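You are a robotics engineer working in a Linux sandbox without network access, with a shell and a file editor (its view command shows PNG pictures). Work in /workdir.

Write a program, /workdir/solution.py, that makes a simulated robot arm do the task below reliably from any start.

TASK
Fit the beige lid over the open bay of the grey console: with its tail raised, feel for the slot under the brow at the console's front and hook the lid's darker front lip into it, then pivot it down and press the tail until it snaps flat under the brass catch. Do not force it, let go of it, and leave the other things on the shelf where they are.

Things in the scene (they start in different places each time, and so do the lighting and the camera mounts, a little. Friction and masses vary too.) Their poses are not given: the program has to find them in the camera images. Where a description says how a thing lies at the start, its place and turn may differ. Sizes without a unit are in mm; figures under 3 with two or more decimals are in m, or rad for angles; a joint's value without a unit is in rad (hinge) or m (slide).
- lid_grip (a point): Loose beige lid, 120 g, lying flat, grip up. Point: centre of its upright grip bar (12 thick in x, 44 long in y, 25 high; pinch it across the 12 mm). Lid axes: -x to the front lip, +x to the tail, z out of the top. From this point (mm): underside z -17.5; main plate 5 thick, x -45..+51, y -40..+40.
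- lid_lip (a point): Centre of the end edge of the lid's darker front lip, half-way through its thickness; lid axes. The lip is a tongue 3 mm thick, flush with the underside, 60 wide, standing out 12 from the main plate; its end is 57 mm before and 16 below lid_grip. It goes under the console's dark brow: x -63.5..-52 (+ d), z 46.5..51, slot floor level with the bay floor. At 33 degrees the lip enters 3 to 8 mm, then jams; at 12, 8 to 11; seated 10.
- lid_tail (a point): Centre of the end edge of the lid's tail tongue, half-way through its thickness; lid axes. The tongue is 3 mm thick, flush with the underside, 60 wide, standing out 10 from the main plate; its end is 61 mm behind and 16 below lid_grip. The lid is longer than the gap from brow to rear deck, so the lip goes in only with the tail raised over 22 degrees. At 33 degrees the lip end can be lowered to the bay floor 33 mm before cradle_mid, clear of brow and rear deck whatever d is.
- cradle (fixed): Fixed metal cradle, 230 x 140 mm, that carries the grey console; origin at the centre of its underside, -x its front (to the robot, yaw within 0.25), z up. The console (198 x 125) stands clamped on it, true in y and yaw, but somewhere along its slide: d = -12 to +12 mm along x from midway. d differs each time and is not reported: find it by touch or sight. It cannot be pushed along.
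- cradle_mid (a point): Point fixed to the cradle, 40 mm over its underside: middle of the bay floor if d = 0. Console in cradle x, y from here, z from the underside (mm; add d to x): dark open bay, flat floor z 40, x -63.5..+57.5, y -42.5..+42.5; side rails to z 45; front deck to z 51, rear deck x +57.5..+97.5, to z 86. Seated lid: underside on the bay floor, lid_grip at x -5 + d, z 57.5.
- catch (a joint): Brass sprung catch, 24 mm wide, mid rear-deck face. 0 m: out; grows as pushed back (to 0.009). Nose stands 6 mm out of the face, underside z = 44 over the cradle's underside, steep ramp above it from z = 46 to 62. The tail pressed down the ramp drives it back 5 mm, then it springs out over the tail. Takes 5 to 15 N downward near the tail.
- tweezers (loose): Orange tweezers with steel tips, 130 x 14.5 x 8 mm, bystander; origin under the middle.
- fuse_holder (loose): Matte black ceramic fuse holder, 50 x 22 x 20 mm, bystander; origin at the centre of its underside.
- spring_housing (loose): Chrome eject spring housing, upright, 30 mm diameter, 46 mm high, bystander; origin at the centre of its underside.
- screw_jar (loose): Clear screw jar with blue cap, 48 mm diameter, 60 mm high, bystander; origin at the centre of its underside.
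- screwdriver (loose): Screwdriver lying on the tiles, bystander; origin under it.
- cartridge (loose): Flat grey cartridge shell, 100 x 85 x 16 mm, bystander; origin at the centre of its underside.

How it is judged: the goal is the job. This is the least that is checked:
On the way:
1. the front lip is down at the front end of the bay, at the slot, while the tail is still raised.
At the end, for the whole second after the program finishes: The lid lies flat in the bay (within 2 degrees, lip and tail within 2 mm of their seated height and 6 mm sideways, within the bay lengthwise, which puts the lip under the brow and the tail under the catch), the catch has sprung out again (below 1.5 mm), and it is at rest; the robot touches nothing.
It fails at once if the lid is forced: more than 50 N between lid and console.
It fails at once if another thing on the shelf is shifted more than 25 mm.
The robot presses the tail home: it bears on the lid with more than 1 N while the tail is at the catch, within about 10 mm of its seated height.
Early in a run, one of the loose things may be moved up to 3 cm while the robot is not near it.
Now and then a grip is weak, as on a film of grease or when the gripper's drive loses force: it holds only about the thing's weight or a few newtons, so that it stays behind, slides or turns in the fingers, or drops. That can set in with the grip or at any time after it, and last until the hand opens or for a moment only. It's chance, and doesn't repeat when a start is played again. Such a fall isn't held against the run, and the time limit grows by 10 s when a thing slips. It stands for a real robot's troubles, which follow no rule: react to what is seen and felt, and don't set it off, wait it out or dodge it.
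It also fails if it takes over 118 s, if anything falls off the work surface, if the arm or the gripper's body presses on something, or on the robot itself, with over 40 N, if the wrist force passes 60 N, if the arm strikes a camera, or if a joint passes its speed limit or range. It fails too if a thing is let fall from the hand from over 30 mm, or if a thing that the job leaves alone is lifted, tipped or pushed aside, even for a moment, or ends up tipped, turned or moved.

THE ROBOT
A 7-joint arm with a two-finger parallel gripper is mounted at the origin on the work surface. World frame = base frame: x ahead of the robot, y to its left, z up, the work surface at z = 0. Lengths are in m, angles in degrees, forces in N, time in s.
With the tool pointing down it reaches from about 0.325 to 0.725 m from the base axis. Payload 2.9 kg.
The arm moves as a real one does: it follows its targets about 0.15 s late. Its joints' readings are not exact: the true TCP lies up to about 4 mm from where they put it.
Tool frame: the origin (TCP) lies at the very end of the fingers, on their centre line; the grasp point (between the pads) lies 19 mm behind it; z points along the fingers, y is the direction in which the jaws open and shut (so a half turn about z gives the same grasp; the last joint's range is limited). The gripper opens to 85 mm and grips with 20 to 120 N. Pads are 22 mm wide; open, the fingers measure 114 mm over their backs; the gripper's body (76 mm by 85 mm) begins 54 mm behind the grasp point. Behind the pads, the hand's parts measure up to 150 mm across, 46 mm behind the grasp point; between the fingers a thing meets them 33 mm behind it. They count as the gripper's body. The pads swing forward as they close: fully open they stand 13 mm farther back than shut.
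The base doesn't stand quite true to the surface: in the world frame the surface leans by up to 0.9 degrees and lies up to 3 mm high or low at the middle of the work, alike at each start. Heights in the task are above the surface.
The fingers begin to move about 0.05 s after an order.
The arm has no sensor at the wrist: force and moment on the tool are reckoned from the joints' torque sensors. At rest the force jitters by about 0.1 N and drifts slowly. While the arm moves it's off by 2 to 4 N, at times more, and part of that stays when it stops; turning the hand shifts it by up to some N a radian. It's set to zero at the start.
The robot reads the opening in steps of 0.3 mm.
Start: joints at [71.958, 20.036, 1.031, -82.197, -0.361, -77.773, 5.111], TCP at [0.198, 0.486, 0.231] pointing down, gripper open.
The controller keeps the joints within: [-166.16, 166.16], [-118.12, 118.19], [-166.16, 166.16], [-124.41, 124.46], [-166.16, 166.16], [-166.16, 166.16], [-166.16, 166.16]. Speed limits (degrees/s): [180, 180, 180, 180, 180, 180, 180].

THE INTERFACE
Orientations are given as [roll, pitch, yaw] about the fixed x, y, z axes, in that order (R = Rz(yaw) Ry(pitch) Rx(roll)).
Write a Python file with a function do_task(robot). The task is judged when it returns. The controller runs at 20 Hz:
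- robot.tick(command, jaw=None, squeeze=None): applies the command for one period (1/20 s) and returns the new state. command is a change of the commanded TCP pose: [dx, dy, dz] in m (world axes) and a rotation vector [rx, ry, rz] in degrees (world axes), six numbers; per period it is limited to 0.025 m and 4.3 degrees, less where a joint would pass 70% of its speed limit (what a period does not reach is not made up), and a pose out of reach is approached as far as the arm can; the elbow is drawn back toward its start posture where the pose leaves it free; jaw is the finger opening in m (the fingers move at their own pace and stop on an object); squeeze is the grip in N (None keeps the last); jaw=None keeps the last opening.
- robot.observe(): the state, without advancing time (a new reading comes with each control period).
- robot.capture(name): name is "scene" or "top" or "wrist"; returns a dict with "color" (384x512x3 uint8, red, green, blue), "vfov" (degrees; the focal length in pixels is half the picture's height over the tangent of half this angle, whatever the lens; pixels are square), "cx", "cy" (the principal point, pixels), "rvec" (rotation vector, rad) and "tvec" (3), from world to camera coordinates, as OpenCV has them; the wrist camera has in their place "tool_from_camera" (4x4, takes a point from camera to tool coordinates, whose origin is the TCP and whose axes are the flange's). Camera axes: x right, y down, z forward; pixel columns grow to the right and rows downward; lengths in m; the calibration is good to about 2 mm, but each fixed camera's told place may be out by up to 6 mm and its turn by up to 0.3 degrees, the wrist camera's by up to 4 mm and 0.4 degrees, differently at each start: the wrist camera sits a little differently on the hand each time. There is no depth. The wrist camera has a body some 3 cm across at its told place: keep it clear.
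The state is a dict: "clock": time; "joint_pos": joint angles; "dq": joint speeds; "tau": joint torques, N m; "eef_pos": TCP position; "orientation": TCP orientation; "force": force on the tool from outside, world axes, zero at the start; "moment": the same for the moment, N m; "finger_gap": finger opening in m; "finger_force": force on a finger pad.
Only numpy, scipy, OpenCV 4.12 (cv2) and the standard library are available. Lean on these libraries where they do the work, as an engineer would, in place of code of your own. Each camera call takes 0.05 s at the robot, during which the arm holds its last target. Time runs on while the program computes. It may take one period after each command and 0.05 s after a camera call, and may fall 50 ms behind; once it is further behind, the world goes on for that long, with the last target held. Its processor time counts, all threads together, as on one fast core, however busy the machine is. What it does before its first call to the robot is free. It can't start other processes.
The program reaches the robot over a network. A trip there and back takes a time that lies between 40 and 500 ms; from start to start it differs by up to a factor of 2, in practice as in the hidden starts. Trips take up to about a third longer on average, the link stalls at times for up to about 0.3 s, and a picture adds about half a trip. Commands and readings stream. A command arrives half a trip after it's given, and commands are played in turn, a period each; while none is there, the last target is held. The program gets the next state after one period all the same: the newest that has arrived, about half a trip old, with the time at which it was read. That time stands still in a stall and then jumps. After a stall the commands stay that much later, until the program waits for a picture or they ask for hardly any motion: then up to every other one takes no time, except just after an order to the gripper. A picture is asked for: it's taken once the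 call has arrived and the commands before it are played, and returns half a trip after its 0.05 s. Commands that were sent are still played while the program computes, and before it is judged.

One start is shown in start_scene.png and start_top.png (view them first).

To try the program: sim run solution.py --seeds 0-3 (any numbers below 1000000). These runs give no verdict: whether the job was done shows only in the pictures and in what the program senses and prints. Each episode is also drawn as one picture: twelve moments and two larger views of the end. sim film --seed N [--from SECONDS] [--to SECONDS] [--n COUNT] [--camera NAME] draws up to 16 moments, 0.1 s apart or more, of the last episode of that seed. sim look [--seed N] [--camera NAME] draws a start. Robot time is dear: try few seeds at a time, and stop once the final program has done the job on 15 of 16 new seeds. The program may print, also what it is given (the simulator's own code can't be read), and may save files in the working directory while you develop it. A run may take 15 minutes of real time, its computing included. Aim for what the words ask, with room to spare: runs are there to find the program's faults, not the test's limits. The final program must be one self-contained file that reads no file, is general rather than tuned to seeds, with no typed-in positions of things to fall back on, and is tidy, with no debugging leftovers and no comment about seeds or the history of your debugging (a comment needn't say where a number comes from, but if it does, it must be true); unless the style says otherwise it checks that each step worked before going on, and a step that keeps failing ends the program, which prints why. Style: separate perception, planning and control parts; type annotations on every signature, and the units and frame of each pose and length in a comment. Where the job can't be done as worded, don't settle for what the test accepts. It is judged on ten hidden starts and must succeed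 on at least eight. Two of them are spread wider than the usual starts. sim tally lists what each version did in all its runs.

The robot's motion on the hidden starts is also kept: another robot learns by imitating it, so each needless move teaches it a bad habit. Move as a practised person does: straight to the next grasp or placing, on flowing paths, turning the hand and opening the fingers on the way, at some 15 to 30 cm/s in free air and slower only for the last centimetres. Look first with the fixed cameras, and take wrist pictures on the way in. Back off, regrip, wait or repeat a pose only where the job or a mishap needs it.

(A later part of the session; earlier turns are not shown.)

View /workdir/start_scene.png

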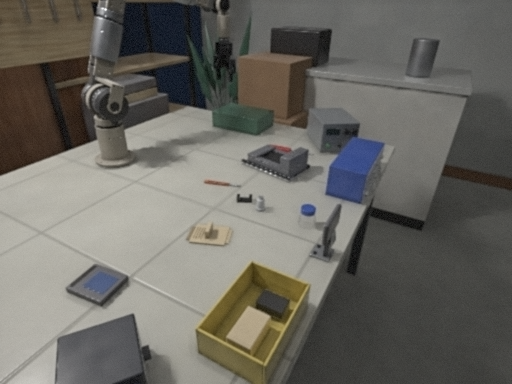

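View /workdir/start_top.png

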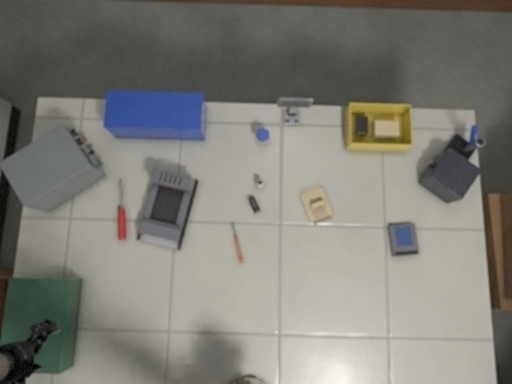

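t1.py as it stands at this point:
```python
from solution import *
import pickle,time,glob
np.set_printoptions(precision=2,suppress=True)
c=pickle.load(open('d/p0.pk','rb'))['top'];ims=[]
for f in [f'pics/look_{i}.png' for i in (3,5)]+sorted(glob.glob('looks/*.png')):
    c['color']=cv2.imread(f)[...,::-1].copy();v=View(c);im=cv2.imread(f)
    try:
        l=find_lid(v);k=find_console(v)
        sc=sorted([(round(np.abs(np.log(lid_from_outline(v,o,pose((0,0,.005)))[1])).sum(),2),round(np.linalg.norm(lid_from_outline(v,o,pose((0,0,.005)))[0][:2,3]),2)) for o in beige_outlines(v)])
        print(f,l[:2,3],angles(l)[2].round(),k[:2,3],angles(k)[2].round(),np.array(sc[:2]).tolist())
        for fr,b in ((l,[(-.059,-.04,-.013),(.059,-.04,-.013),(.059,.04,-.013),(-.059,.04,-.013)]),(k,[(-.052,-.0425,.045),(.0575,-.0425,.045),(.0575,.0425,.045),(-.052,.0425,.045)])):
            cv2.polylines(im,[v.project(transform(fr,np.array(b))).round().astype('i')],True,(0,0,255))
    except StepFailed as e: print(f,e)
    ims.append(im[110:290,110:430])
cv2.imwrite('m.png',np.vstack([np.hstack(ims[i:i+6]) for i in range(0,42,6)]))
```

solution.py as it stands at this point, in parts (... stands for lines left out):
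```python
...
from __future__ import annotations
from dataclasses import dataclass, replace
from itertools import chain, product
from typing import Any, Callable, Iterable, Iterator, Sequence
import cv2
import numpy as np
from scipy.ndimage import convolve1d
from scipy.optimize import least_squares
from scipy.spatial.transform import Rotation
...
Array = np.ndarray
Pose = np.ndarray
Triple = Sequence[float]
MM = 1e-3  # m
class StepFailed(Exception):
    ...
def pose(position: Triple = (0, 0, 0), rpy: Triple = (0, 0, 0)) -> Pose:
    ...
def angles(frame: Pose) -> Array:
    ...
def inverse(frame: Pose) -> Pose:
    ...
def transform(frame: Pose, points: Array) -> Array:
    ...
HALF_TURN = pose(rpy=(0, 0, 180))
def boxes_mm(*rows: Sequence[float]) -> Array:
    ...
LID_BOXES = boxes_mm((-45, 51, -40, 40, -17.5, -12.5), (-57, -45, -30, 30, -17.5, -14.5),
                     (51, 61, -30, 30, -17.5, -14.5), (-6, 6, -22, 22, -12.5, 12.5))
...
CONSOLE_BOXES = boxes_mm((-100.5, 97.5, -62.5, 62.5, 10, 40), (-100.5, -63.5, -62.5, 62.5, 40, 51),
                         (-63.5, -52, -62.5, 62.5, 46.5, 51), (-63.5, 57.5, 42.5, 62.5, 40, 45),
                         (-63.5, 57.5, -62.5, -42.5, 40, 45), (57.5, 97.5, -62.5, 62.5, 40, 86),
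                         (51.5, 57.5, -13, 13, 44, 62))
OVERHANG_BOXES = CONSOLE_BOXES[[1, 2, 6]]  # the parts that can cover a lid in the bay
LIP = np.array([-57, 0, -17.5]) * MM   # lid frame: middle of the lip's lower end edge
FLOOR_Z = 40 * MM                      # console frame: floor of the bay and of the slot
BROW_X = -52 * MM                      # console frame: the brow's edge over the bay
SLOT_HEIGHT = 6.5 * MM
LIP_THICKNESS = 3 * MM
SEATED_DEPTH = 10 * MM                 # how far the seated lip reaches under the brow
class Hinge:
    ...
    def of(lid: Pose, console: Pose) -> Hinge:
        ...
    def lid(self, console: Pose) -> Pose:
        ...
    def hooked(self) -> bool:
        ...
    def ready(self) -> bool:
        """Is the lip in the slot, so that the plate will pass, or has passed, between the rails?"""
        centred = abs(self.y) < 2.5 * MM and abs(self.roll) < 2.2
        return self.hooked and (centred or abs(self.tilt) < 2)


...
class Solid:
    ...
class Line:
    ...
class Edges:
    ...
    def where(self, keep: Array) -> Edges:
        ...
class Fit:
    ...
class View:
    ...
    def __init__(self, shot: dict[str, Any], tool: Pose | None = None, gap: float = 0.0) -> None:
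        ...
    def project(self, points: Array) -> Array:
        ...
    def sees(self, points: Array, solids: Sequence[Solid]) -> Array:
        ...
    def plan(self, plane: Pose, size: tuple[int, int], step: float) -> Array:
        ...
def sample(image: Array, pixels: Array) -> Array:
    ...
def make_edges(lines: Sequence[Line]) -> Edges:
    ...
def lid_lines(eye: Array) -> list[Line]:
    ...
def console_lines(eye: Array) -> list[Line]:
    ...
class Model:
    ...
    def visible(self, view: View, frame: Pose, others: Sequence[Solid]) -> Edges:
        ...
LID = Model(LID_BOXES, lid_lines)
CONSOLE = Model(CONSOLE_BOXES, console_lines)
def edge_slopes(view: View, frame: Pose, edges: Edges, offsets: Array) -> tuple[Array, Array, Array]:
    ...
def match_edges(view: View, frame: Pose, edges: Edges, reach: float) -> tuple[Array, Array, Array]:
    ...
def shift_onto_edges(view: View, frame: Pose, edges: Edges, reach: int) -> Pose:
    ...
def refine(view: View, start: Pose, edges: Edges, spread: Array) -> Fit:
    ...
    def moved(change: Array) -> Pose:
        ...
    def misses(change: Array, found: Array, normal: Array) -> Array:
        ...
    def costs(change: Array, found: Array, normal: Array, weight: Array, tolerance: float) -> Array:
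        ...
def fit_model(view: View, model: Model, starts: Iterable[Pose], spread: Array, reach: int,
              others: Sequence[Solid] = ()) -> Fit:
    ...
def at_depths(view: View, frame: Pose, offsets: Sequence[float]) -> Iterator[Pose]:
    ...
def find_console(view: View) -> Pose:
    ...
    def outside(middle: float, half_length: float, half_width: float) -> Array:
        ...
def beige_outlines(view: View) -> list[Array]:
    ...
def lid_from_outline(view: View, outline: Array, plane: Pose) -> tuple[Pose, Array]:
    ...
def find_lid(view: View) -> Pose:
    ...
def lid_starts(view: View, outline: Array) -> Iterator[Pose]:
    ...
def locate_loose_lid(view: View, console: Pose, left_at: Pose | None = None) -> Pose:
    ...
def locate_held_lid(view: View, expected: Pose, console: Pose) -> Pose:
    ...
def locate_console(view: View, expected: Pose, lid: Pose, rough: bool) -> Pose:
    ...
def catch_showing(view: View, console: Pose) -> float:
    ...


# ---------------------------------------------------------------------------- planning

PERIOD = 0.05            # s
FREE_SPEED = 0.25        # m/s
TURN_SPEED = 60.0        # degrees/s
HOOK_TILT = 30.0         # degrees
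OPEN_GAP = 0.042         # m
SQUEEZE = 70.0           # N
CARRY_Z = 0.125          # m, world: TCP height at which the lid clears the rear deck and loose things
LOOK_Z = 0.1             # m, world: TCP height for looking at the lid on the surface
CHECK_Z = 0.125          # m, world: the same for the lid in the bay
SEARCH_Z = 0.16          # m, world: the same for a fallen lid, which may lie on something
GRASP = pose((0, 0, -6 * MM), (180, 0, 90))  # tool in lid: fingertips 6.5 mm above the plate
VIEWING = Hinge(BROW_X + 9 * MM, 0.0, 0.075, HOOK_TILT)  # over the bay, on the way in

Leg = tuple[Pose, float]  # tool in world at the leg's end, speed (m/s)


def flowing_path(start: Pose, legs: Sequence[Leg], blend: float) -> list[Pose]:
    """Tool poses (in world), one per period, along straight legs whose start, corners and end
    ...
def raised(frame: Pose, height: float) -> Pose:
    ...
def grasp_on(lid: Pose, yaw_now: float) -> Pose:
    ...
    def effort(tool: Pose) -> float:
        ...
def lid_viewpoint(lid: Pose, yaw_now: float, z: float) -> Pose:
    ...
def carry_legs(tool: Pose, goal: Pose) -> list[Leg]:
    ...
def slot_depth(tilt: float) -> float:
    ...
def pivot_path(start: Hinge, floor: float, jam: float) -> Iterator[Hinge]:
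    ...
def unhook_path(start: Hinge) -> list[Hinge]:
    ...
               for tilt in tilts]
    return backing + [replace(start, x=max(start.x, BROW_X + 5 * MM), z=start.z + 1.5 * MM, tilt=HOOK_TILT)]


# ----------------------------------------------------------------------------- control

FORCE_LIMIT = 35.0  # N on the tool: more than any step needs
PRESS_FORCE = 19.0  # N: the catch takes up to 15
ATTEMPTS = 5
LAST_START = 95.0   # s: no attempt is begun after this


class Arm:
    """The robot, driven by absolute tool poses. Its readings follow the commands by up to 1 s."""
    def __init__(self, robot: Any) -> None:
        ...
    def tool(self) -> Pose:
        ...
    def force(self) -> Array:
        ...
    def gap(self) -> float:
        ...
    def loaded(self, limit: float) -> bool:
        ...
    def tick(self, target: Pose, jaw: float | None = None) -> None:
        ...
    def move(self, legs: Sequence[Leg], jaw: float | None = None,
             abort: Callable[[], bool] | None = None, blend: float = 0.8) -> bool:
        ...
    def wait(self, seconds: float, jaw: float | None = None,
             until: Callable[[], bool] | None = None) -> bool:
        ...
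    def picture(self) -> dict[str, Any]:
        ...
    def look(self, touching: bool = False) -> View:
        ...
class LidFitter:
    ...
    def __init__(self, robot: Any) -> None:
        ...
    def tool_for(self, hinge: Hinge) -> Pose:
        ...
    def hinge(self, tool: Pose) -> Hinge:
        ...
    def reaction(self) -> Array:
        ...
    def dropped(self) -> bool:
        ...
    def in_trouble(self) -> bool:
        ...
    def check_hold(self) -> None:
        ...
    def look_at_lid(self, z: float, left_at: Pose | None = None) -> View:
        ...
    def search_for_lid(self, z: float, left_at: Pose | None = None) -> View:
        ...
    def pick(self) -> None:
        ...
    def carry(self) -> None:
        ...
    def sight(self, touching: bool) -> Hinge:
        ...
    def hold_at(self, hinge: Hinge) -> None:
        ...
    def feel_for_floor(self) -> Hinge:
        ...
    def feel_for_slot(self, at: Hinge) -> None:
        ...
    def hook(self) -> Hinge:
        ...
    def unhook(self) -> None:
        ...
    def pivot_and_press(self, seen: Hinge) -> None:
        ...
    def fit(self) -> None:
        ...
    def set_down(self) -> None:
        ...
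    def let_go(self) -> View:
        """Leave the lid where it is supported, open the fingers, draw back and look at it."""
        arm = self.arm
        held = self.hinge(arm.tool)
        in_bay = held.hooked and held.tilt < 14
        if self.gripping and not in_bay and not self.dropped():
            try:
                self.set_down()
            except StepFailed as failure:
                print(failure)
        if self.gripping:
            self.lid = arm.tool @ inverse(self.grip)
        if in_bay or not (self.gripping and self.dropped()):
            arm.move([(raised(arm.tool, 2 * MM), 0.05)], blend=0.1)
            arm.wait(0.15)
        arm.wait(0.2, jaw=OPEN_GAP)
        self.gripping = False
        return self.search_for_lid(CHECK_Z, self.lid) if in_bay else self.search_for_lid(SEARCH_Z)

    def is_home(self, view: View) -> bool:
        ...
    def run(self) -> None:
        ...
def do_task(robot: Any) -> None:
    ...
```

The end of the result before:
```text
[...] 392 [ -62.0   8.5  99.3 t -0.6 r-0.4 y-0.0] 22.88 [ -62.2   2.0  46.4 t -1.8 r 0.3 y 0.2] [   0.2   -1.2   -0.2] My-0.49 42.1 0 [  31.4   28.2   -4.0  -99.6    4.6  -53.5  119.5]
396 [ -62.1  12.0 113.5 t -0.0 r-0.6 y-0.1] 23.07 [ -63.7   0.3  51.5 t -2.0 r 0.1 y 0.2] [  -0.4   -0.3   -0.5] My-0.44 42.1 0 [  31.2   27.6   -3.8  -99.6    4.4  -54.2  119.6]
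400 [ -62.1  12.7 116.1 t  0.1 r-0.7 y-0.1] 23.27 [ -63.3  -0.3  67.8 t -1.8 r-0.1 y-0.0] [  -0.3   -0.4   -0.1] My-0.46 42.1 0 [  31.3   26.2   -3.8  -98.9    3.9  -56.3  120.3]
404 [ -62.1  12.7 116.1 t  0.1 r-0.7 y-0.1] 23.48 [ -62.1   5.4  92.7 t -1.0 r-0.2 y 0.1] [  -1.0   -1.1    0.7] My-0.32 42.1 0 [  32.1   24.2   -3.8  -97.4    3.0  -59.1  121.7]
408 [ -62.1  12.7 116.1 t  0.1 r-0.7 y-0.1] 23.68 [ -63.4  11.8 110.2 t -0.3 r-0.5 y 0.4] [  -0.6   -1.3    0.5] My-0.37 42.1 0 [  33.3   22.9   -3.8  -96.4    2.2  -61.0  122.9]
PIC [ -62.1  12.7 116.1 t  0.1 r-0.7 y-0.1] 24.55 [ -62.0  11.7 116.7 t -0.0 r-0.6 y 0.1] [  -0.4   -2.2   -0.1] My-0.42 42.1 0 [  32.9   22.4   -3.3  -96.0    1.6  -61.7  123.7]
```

```bash
cd /workdir; cat > kin.py <<'E'
from solution import *
import pickle,glob
np.set_printoptions(precision=4,suppress=True,linewidth=200)
AX='zyzyzyz'
def fk(p,Q,sg):
    Q=np.atleast_2d(Q);R=np.tile(np.eye(3),(len(Q),1,1));x=np.zeros((len(Q),3))
    for i in range(7):
        x=x+R@p[3*i:3*i+3];R=R@Rotation.from_euler(AX[i],sg[i]*Q[:,i:i+1],degrees=True).as_matrix()
    return x+R@p[21:24],R
if __name__=='__main__':
    S=[l[2] for f in glob.glob('d/r_*') for l in pickle.load(open(f,'rb'))[2][::12]]
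    Q=np.array([s['joint_pos'] for s in S]);X=np.array([s['eef_pos'] for s in S]);Rm=Rotation.from_euler('xyz',[s['orientation'] for s in S],degrees=True).as_matrix()
    best=min(((np.std(np.swapaxes(fk(np.zeros(24),Q,sg)[1],1,2)@Rm,0).sum(),sg) for sg in product((1,-1),repeat=7)));print(best);sg=best[1]
    F=(np.swapaxes(fk(np.zeros(24),Q,sg)[1],1,2)@Rm).mean(0);print(F)
    r=least_squares(lambda p:np.r_[(fk(p,Q,sg)[0]-X).ravel(),1e-3*p],np.zeros(24));print(r.x.reshape(8,3),np.std(r.fun))
    pickle.dump((r.x,sg,F),open('kin.pk','wb'))
E
python3 kin.py
```

```text
(np.float64(1.1456296800529922e-14), (1, 1, 1, -1, 1, -1, 1))
[[-1. -0.  0.]
 [ 0. -1.  0.]
 [ 0.  0.  1.]]
[[-0.     -0.      0.1139]
 [ 0.      0.0328  0.1139]
 [-0.      0.0328  0.2119]
 [ 0.     -0.0285  0.2119]
 [-0.     -0.0285  0.1927]
 [ 0.     -0.0263  0.1927]
 [ 0.     -0.0263  0.1564]
 [-0.     -0.      0.1564]] 1.5623683739625688e-05
```

```bash
cd /workdir; cat > reach.py <<'E'
from kin import *
p,sg,F=pickle.load(open('kin.pk','rb'))
lim=np.array([166,118,166,124,166,166,166.]);q0=np.array([72,20,1,-82,0,-78,5.])
def ik(T,q):
    def f(q):
        x,R=fk(p,q,sg);return np.r_[(x[0]-T[:3,3])*1e3,3*Rotation.from_matrix(R[0]@F@T[:3,:3].T).as_rotvec(degrees=True),0.003*(q[2])]
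    r=least_squares(f,q,bounds=(-lim,lim));return r.x,np.linalg.norm(r.fun[:6])
for tilt in (30,26):
  print('tilt',tilt)
  for x,y in product((.42,.45,.48,.51),(-.22,-.12,.12,.22)):
    o=''
    for yaw in (-12,12):
      for g,ps in ((GRASP,90),(HALF_TURN@GRASP,-90)):
        az=np.degrees(np.arctan2(y,x));q=np.array([az,25,0,-100,0,-55,az-ps-yaw])
        for t in np.linspace(0,tilt,4): q,e=ik(Hinge(-.058,0,.04,t).lid(pose((x,y,0),(0,0,yaw)))@g,q)
        o+=' | e%5.1f q3%4.0f q4%5.0f q6%4.0f q7%5.0f'%(e,q[2],q[3],q[5],q[6])
    print(x,y,o)
E
python3 reach.py
```

```text
tilt 30
0.42 -0.22  | e  0.0 q3 -17 q4 -124 q6 -20 q7 -143 | e  0.0 q3 -17 q4 -124 q6 -20 q7   37 | e  2.4 q3  28 q4 -124 q6 -32 q7 -166 | e  0.0 q3  -0 q4 -119 q6 -35 q7    4
0.42 -0.12  | e  0.0 q3 -61 q4 -124 q6 -25 q7 -147 | e  0.0 q3 -61 q4 -124 q6 -25 q7   33 | e  3.4 q3 -23 q4 -124 q6 -30 q7 -166 | e  0.0 q3 -26 q4 -124 q6 -31 q7    9
0.42 0.12  | e  0.0 q3 -62 q4 -124 q6 -18 q7  -62 | e  0.0 q3 -62 q4 -124 q6 -18 q7  118 | e  0.0 q3 -65 q4 -124 q6 -23 q7 -133 | e  0.0 q3 -65 q4 -124 q6 -23 q7   47
0.42 0.22  | e  0.0 q3 -35 q4 -124 q6 -24 q7   -0 | e  0.0 q3 -45 q4 -121 q6 -23 q7  166 | e  0.0 q3 -48 q4 -124 q6 -12 q7  -70 | e  0.0 q3 -48 q4 -124 q6 -12 q7  110
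0.45 -0.22  | e  0.0 q3  -2 q4 -124 q6 -17 q7 -129 | e  0.0 q3  -2 q4 -124 q6 -17 q7   51 | e  0.0 q3  18 q4 -119 q6 -31 q7 -166 | e  0.0 q3   0 q4 -116 q6 -35 q7    8
0.45 -0.12  | e  0.0 q3 -40 q4 -124 q6 -15 q7 -123 | e  0.0 q3 -40 q4 -124 q6 -15 q7   57 | e  0.0 q3  -5 q4 -124 q6 -27 q7 -161 | e  0.0 q3  -5 q4 -124 q6 -27 q7   19
0.45 0.12  | e  0.0 q3 -51 q4 -124 q6 -15 q7  -43 | e  0.0 q3 -51 q4 -124 q6 -15 q7  137 | e  0.0 q3 -45 q4 -124 q6 -14 q7 -109 | e  0.0 q3 -45 q4 -124 q6 -14 q7   71
0.45 0.22  | e  0.0 q3 -19 q4 -124 q6 -27 q7    7 | e  0.0 q3 -40 q4 -119 q6 -23 q7  166 | e  0.0 q3 -36 q4 -124 q6 -11 q7  -55 | e  0.0 q3 -36 q4 -124 q6 -11 q7  125
0.48 -0.22  | e  0.0 q3  -0 q4 -121 q6 -16 q7 -122 | e  0.0 q3  -0 q4 -121 q6 -16 q7   58 | e  0.0 q3   5 q4 -114 q6 -33 q7 -166 | e  0.0 q3   0 q4 -113 q6 -34 q7   12
0.48 -0.12  | e  0.0 q3 -24 q4 -124 q6 -12 q7 -104 | e  0.0 q3 -24 q4 -124 q6 -12 q7   76 | e  0.0 q3  -0 q4 -121 q6 -25 q7 -156 | e  0.0 q3  -0 q4 -121 q6 -25 q7   24
0.48 0.12  | e  0.0 q3 -39 q4 -124 q6 -15 q7  -25 | e  0.0 q3 -39 q4 -124 q6 -15 q7  155 | e  0.0 q3 -29 q4 -124 q6 -11 q7  -93 | e  0.0 q3 -29 q4 -124 q6 -11 q7   87
0.48 0.22  | e  0.0 q3  -0 q4 -124 q6 -30 q7   10 | e  0.0 q3 -34 q4 -116 q6 -23 q7  166 | e  0.0 q3 -23 q4 -124 q6 -11 q7  -42 | e  0.0 q3 -23 q4 -124 q6 -11 q7  138
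0.51 -0.22  | e  0.0 q3  -0 q4 -118 q6 -16 q7 -116 | e  0.0 q3  -0 q4 -118 q6 -16 q7   64 | e  0.0 q3   0 q4 -109 q6 -34 q7 -164 | e  0.0 q3   0 q4 -109 q6 -34 q7   16
0.51 -0.12  | e  0.0 q3 -10 q4 -124 q6 -11 q7  -85 | e  0.0 q3 -10 q4 -124 q6 -11 q7   95 | e  0.0 q3  -0 q4 -117 q6 -25 q7 -152 | e  0.0 q3  -0 q4 -117 q6 -25 q7   28
0.51 0.12  | e  0.0 q3 -22 q4 -124 q6 -17 q7  -11 | e  0.0 q3 -25 q4 -123 q6 -17 q7  166 | e  0.0 q3 -14 q4 -124 q6 -10 q7  -78 | e  0.0 q3 -14 q4 -124 q6 -10 q7  102
0.51 0.22  | e  0.0 q3  -0 q4 -120 q6 -30 q7    6 | e  0.0 q3 -28 q4 -113 q6 -24 q7  166 | e  0.0 q3  -7 q4 -124 q6 -12 q7  -31 | e  0.0 q3  -7 q4 -124 q6 -12 q7  149
tilt 26
0.42 -0.22  | e  0.0 q3  -7 q4 -124 q6 -21 q7 -126 | e  0.0 q3  -7 q4 -124 q6 -21 q7   54 | e  0.0 q3   0 q4 -118 q6 -35 q7 -166 | e  0.0 q3  -0 q4 -118 q6 -35 q7   14
0.42 -0.12  | e  0.0 q3 -47 q4 -124 q6 -21 q7 -122 | e  0.0 q3 -47 q4 -124 q6 -21 q7   58 | e  0.0 q3 -16 q4 -124 q6 -29 q7 -156 | e  0.0 q3 -16 q4 -124 q6 -29 q7   24
0.42 0.12  | e  0.0 q3 -53 q4 -124 q6 -20 q7  -49 | e  0.0 q3 -53 q4 -124 q6 -20 q7  131 | e  0.0 q3 -52 q4 -124 q6 -19 q7 -107 | e  0.0 q3 -52 q4 -124 q6 -19 q7   73
0.42 0.22  | e  0.0 q3 -19 q4 -124 q6 -29 q7   -2 | e  0.0 q3 -34 q4 -120 q6 -26 q7  166 | e  0.0 q3 -36 q4 -124 q6 -16 q7  -57 | e  0.0 q3 -36 q4 -124 q6 -16 q7  123
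0.45 -0.22  | e  0.0 q3  -0 q4 -122 q6 -20 q7 -118 | e  0.0 q3  -0 q4 -122 q6 -20 q7   62 | e  0.0 q3   0 q4 -115 q6 -35 q7 -162 | e  0.0 q3  -0 q4 -115 q6 -35 q7   18
0.45 -0.12  | e  0.0 q3 -29 q4 -124 q6 -17 q7 -104 | e  0.0 q3 -29 q4 -124 q6 -17 q7   76 | e  0.0 q3  -0 q4 -123 q6 -27 q7 -148 | e  0.0 q3  -0 q4 -123 q6 -27 q7   32
0.45 0.12  | e  0.0 q3 -39 q4 -124 q6 -20 q7  -34 | e  0.0 q3 -39 q4 -124 q6 -20 q7  146 | e  0.0 q3 -34 q4 -124 q6 -16 q7  -92 | e  0.0 q3 -34 q4 -124 q6 -16 q7   88
0.45 0.22  | e  0.0 q3  -1 q4 -124 q6 -31 q7    2 | e  0.0 q3 -28 q4 -118 q6 -27 q7  166 | e  0.0 q3 -20 q4 -124 q6 -17 q7  -47 | e  0.0 q3 -20 q4 -124 q6 -17 q7  133
0.48 -0.22  | e  0.0 q3  -0 q4 -119 q6 -20 q7 -113 | e  0.0 q3  -0 q4 -119 q6 -20 q7   67 | e  0.0 q3   0 q4 -111 q6 -35 q7 -158 | e  0.0 q3  -0 q4 -111 q6 -35 q7   22
0.48 -0.12  | e  0.0 q3 -12 q4 -124 q6 -16 q7  -89 | e  0.0 q3 -12 q4 -124 q6 -16 q7   91 | e  0.0 q3  -0 q4 -119 q6 -27 q7 -144 | e  0.0 q3  -0 q4 -119 q6 -27 q7   36
0.48 0.12  | e  0.0 q3 -21 q4 -124 q6 -21 q7  -22 | e  0.0 q3 -21 q4 -124 q6 -21 q7  158 | e  0.0 q3 -17 q4 -124 q6 -16 q7  -80 | e  0.0 q3 -17 q4 -124 q6 -16 q7  100
0.48 0.22  | e  0.0 q3  -0 q4 -120 q6 -31 q7   -2 | e  0.0 q3 -20 q4 -116 q6 -28 q7  166 | e  0.0 q3  -3 q4 -124 q6 -18 q7  -40 | e  0.0 q3  -3 q4 -124 q6 -18 q7  140
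0.51 -0.22  | e  0.0 q3  -0 q4 -115 q6 -21 q7 -109 | e  0.0 q3  -0 q4 -115 q6 -21 q7   71 | e  0.0 q3   0 q4 -107 q6 -35 q7 -155 | e  0.0 q3  -0 q4 -107 q6 -35 q7   25
0.51 -0.12  | e  0.0 q3  -0 q4 -123 q6 -16 q7  -78 | e  0.0 q3  -0 q4 -123 q6 -16 q7  102 | e  0.0 q3  -0 q4 -115 q6 -27 q7 -141 | e  0.0 q3  -0 q4 -115 q6 -27 q7   39
0.51 0.12  | e  0.0 q3  -1 q4 -124 q6 -24 q7  -14 | e  0.0 q3  -1 q4 -124 q6 -24 q7  166 | e  0.0 q3  -0 q4 -124 q6 -16 q7  -70 | e  0.0 q3  -0 q4 -124 q6 -16 q7  110
0.51 0.22  | e  0.0 q3  -0 q4 -116 q6 -31 q7   -6 | e  0.0 q3 -13 q4 -113 q6 -29 q7  166 | e  0.0 q3  -0 q4 -120 q6 -19 q7  -44 | e  0.0 q3  -0 q4 -120 q6 -19 q7  136
```

```bash
cd /workdir; cat > t10.py <<'E'
from solution import *
import pickle,glob
np.set_printoptions(precision=2,suppress=True,linewidth=200)
c=pickle.load(open('d/p0.pk','rb'))['top'];ims=[]
for f in [f'pics/look_{i}.png' for i in (3,5)]+sorted(glob.glob('looks/*.png')):
    c['color']=cv2.imread(f)[...,::-1].copy();v=View(c);l=find_lid(v)
    pl=v.plan(l@pose((-.056,-.024,-.013)),(57,25),.002);g=pl[...,2].mean(0);w=((pl[...,0]-pl[...,2])/pl[...,0]).mean(0)
    a=np.log(g[-5:-1].mean()/g[1:5].mean());b=w[1:20].mean()-w[-20:-1].mean()
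    if a<0: l=l@HALF_TURN
    im=v.plan(l@pose((-.075,-.055,-.013)),(250,183),.0006)[...,::-1].clip(0,255).astype('u1').copy()
    cv2.putText(im,'%s %.2f %.2f y%d'%(f[-7:-4],abs(a),b*np.sign(a),angles(l)[2]),(2,14),0,.5,(0,0,200),1);ims.append(im)
cv2.imwrite('m.png',np.vstack([np.hstack(ims[i:i+7]) for i in range(0,42,7)]))
E
python3 t10.py
python3 - <<'E'
s=open('solution.py').read()
def R(a,b):
    global s
    assert a in s,a
    s=s.replace(a,b)
R("HOOK_TILT = 30.0","HOOK_TILT = 28.0")
R("BROW_X + 9 * MM, 0.0, 0.075","BROW_X + 7 * MM, 0.0, 0.075")
R("abs(self.y) < 2.5 * MM and","abs(self.y) < 3 * MM and")
R("PRESS_FORCE = 19.0","PRESS_FORCE = 20.0")
R('''            arm.move([(raised(arm.tool, 2 * MM), 0.05)], blend=0.1)
''','''            eased = self.tool_for(replace(held, tilt=0.0)) if in_bay and held.tilt < 0 else arm.tool
            eased[:3, 3] = raised(arm.tool, 1.5 * MM)[:3, 3]
            arm.move([(eased, 0.05)], blend=0.2)
''')
R("            arm.wait(0.15)\n","            arm.wait(0.1)\n")
open('solution.py','w').write(s)
E
cat solution.py rec.txt > dev.py; sim run dev.py --seeds 135
```

View /workdir/m.png

```text
seed 135: ran (26.9 s, 0.13 s of it while the program computed)
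  peaks (forces smoothed over 0.04 s; joint_speed as a share of its limit): {'wrist_N': 26.09, 'joint_speed': 0.27}
  printed:
    12.9 seen [ -49.4   0.4  81.8 t 26.4 r-0.4 y 1.2] cmd [ -48.9   1.1  81.9 t 26.6 r-0.4 y 1.1] grip [ 0.  -0.5 -6.3] [-179.9    0.6  -90.2] con [ 578.8 -333.9   -5.4] [-0.2 -1.3 14.1] F [0. 0. 0.]
    17.9 seen [ -58.7   0.4  42.2 t 28.3 r-0.4 y 0.2] cmd [ -59.4  -0.4  42.2 t 28.3 r-0.6 y 0.3] grip [-0.  -0.5 -6.5] [179.9   0.9 -90.3] con [ 577.8 -333.5   -8.1] [ 0.  -1.2 14. ] F [ 5.1  0.1 -7.3]
    22.3 felt [ -65.3  -2.5  44.2 t -1.9 r-0.1 y 0.5] cmd [ -64.4   2.5  38.4 t -1.6 r 0.0 y-0.0] [-2.7  1.  20.7]
    25.4 end  [ -63.2  -3.2  43.3 t -1.4 r-0.1 y 0.4] catch 1.00 True
    the lid is flat in the bay and the catch is out
    /workdir/d/r_72656.pk
seed 135 drawn, picture: /workdir/pics/film_18_135.png
1 run
```

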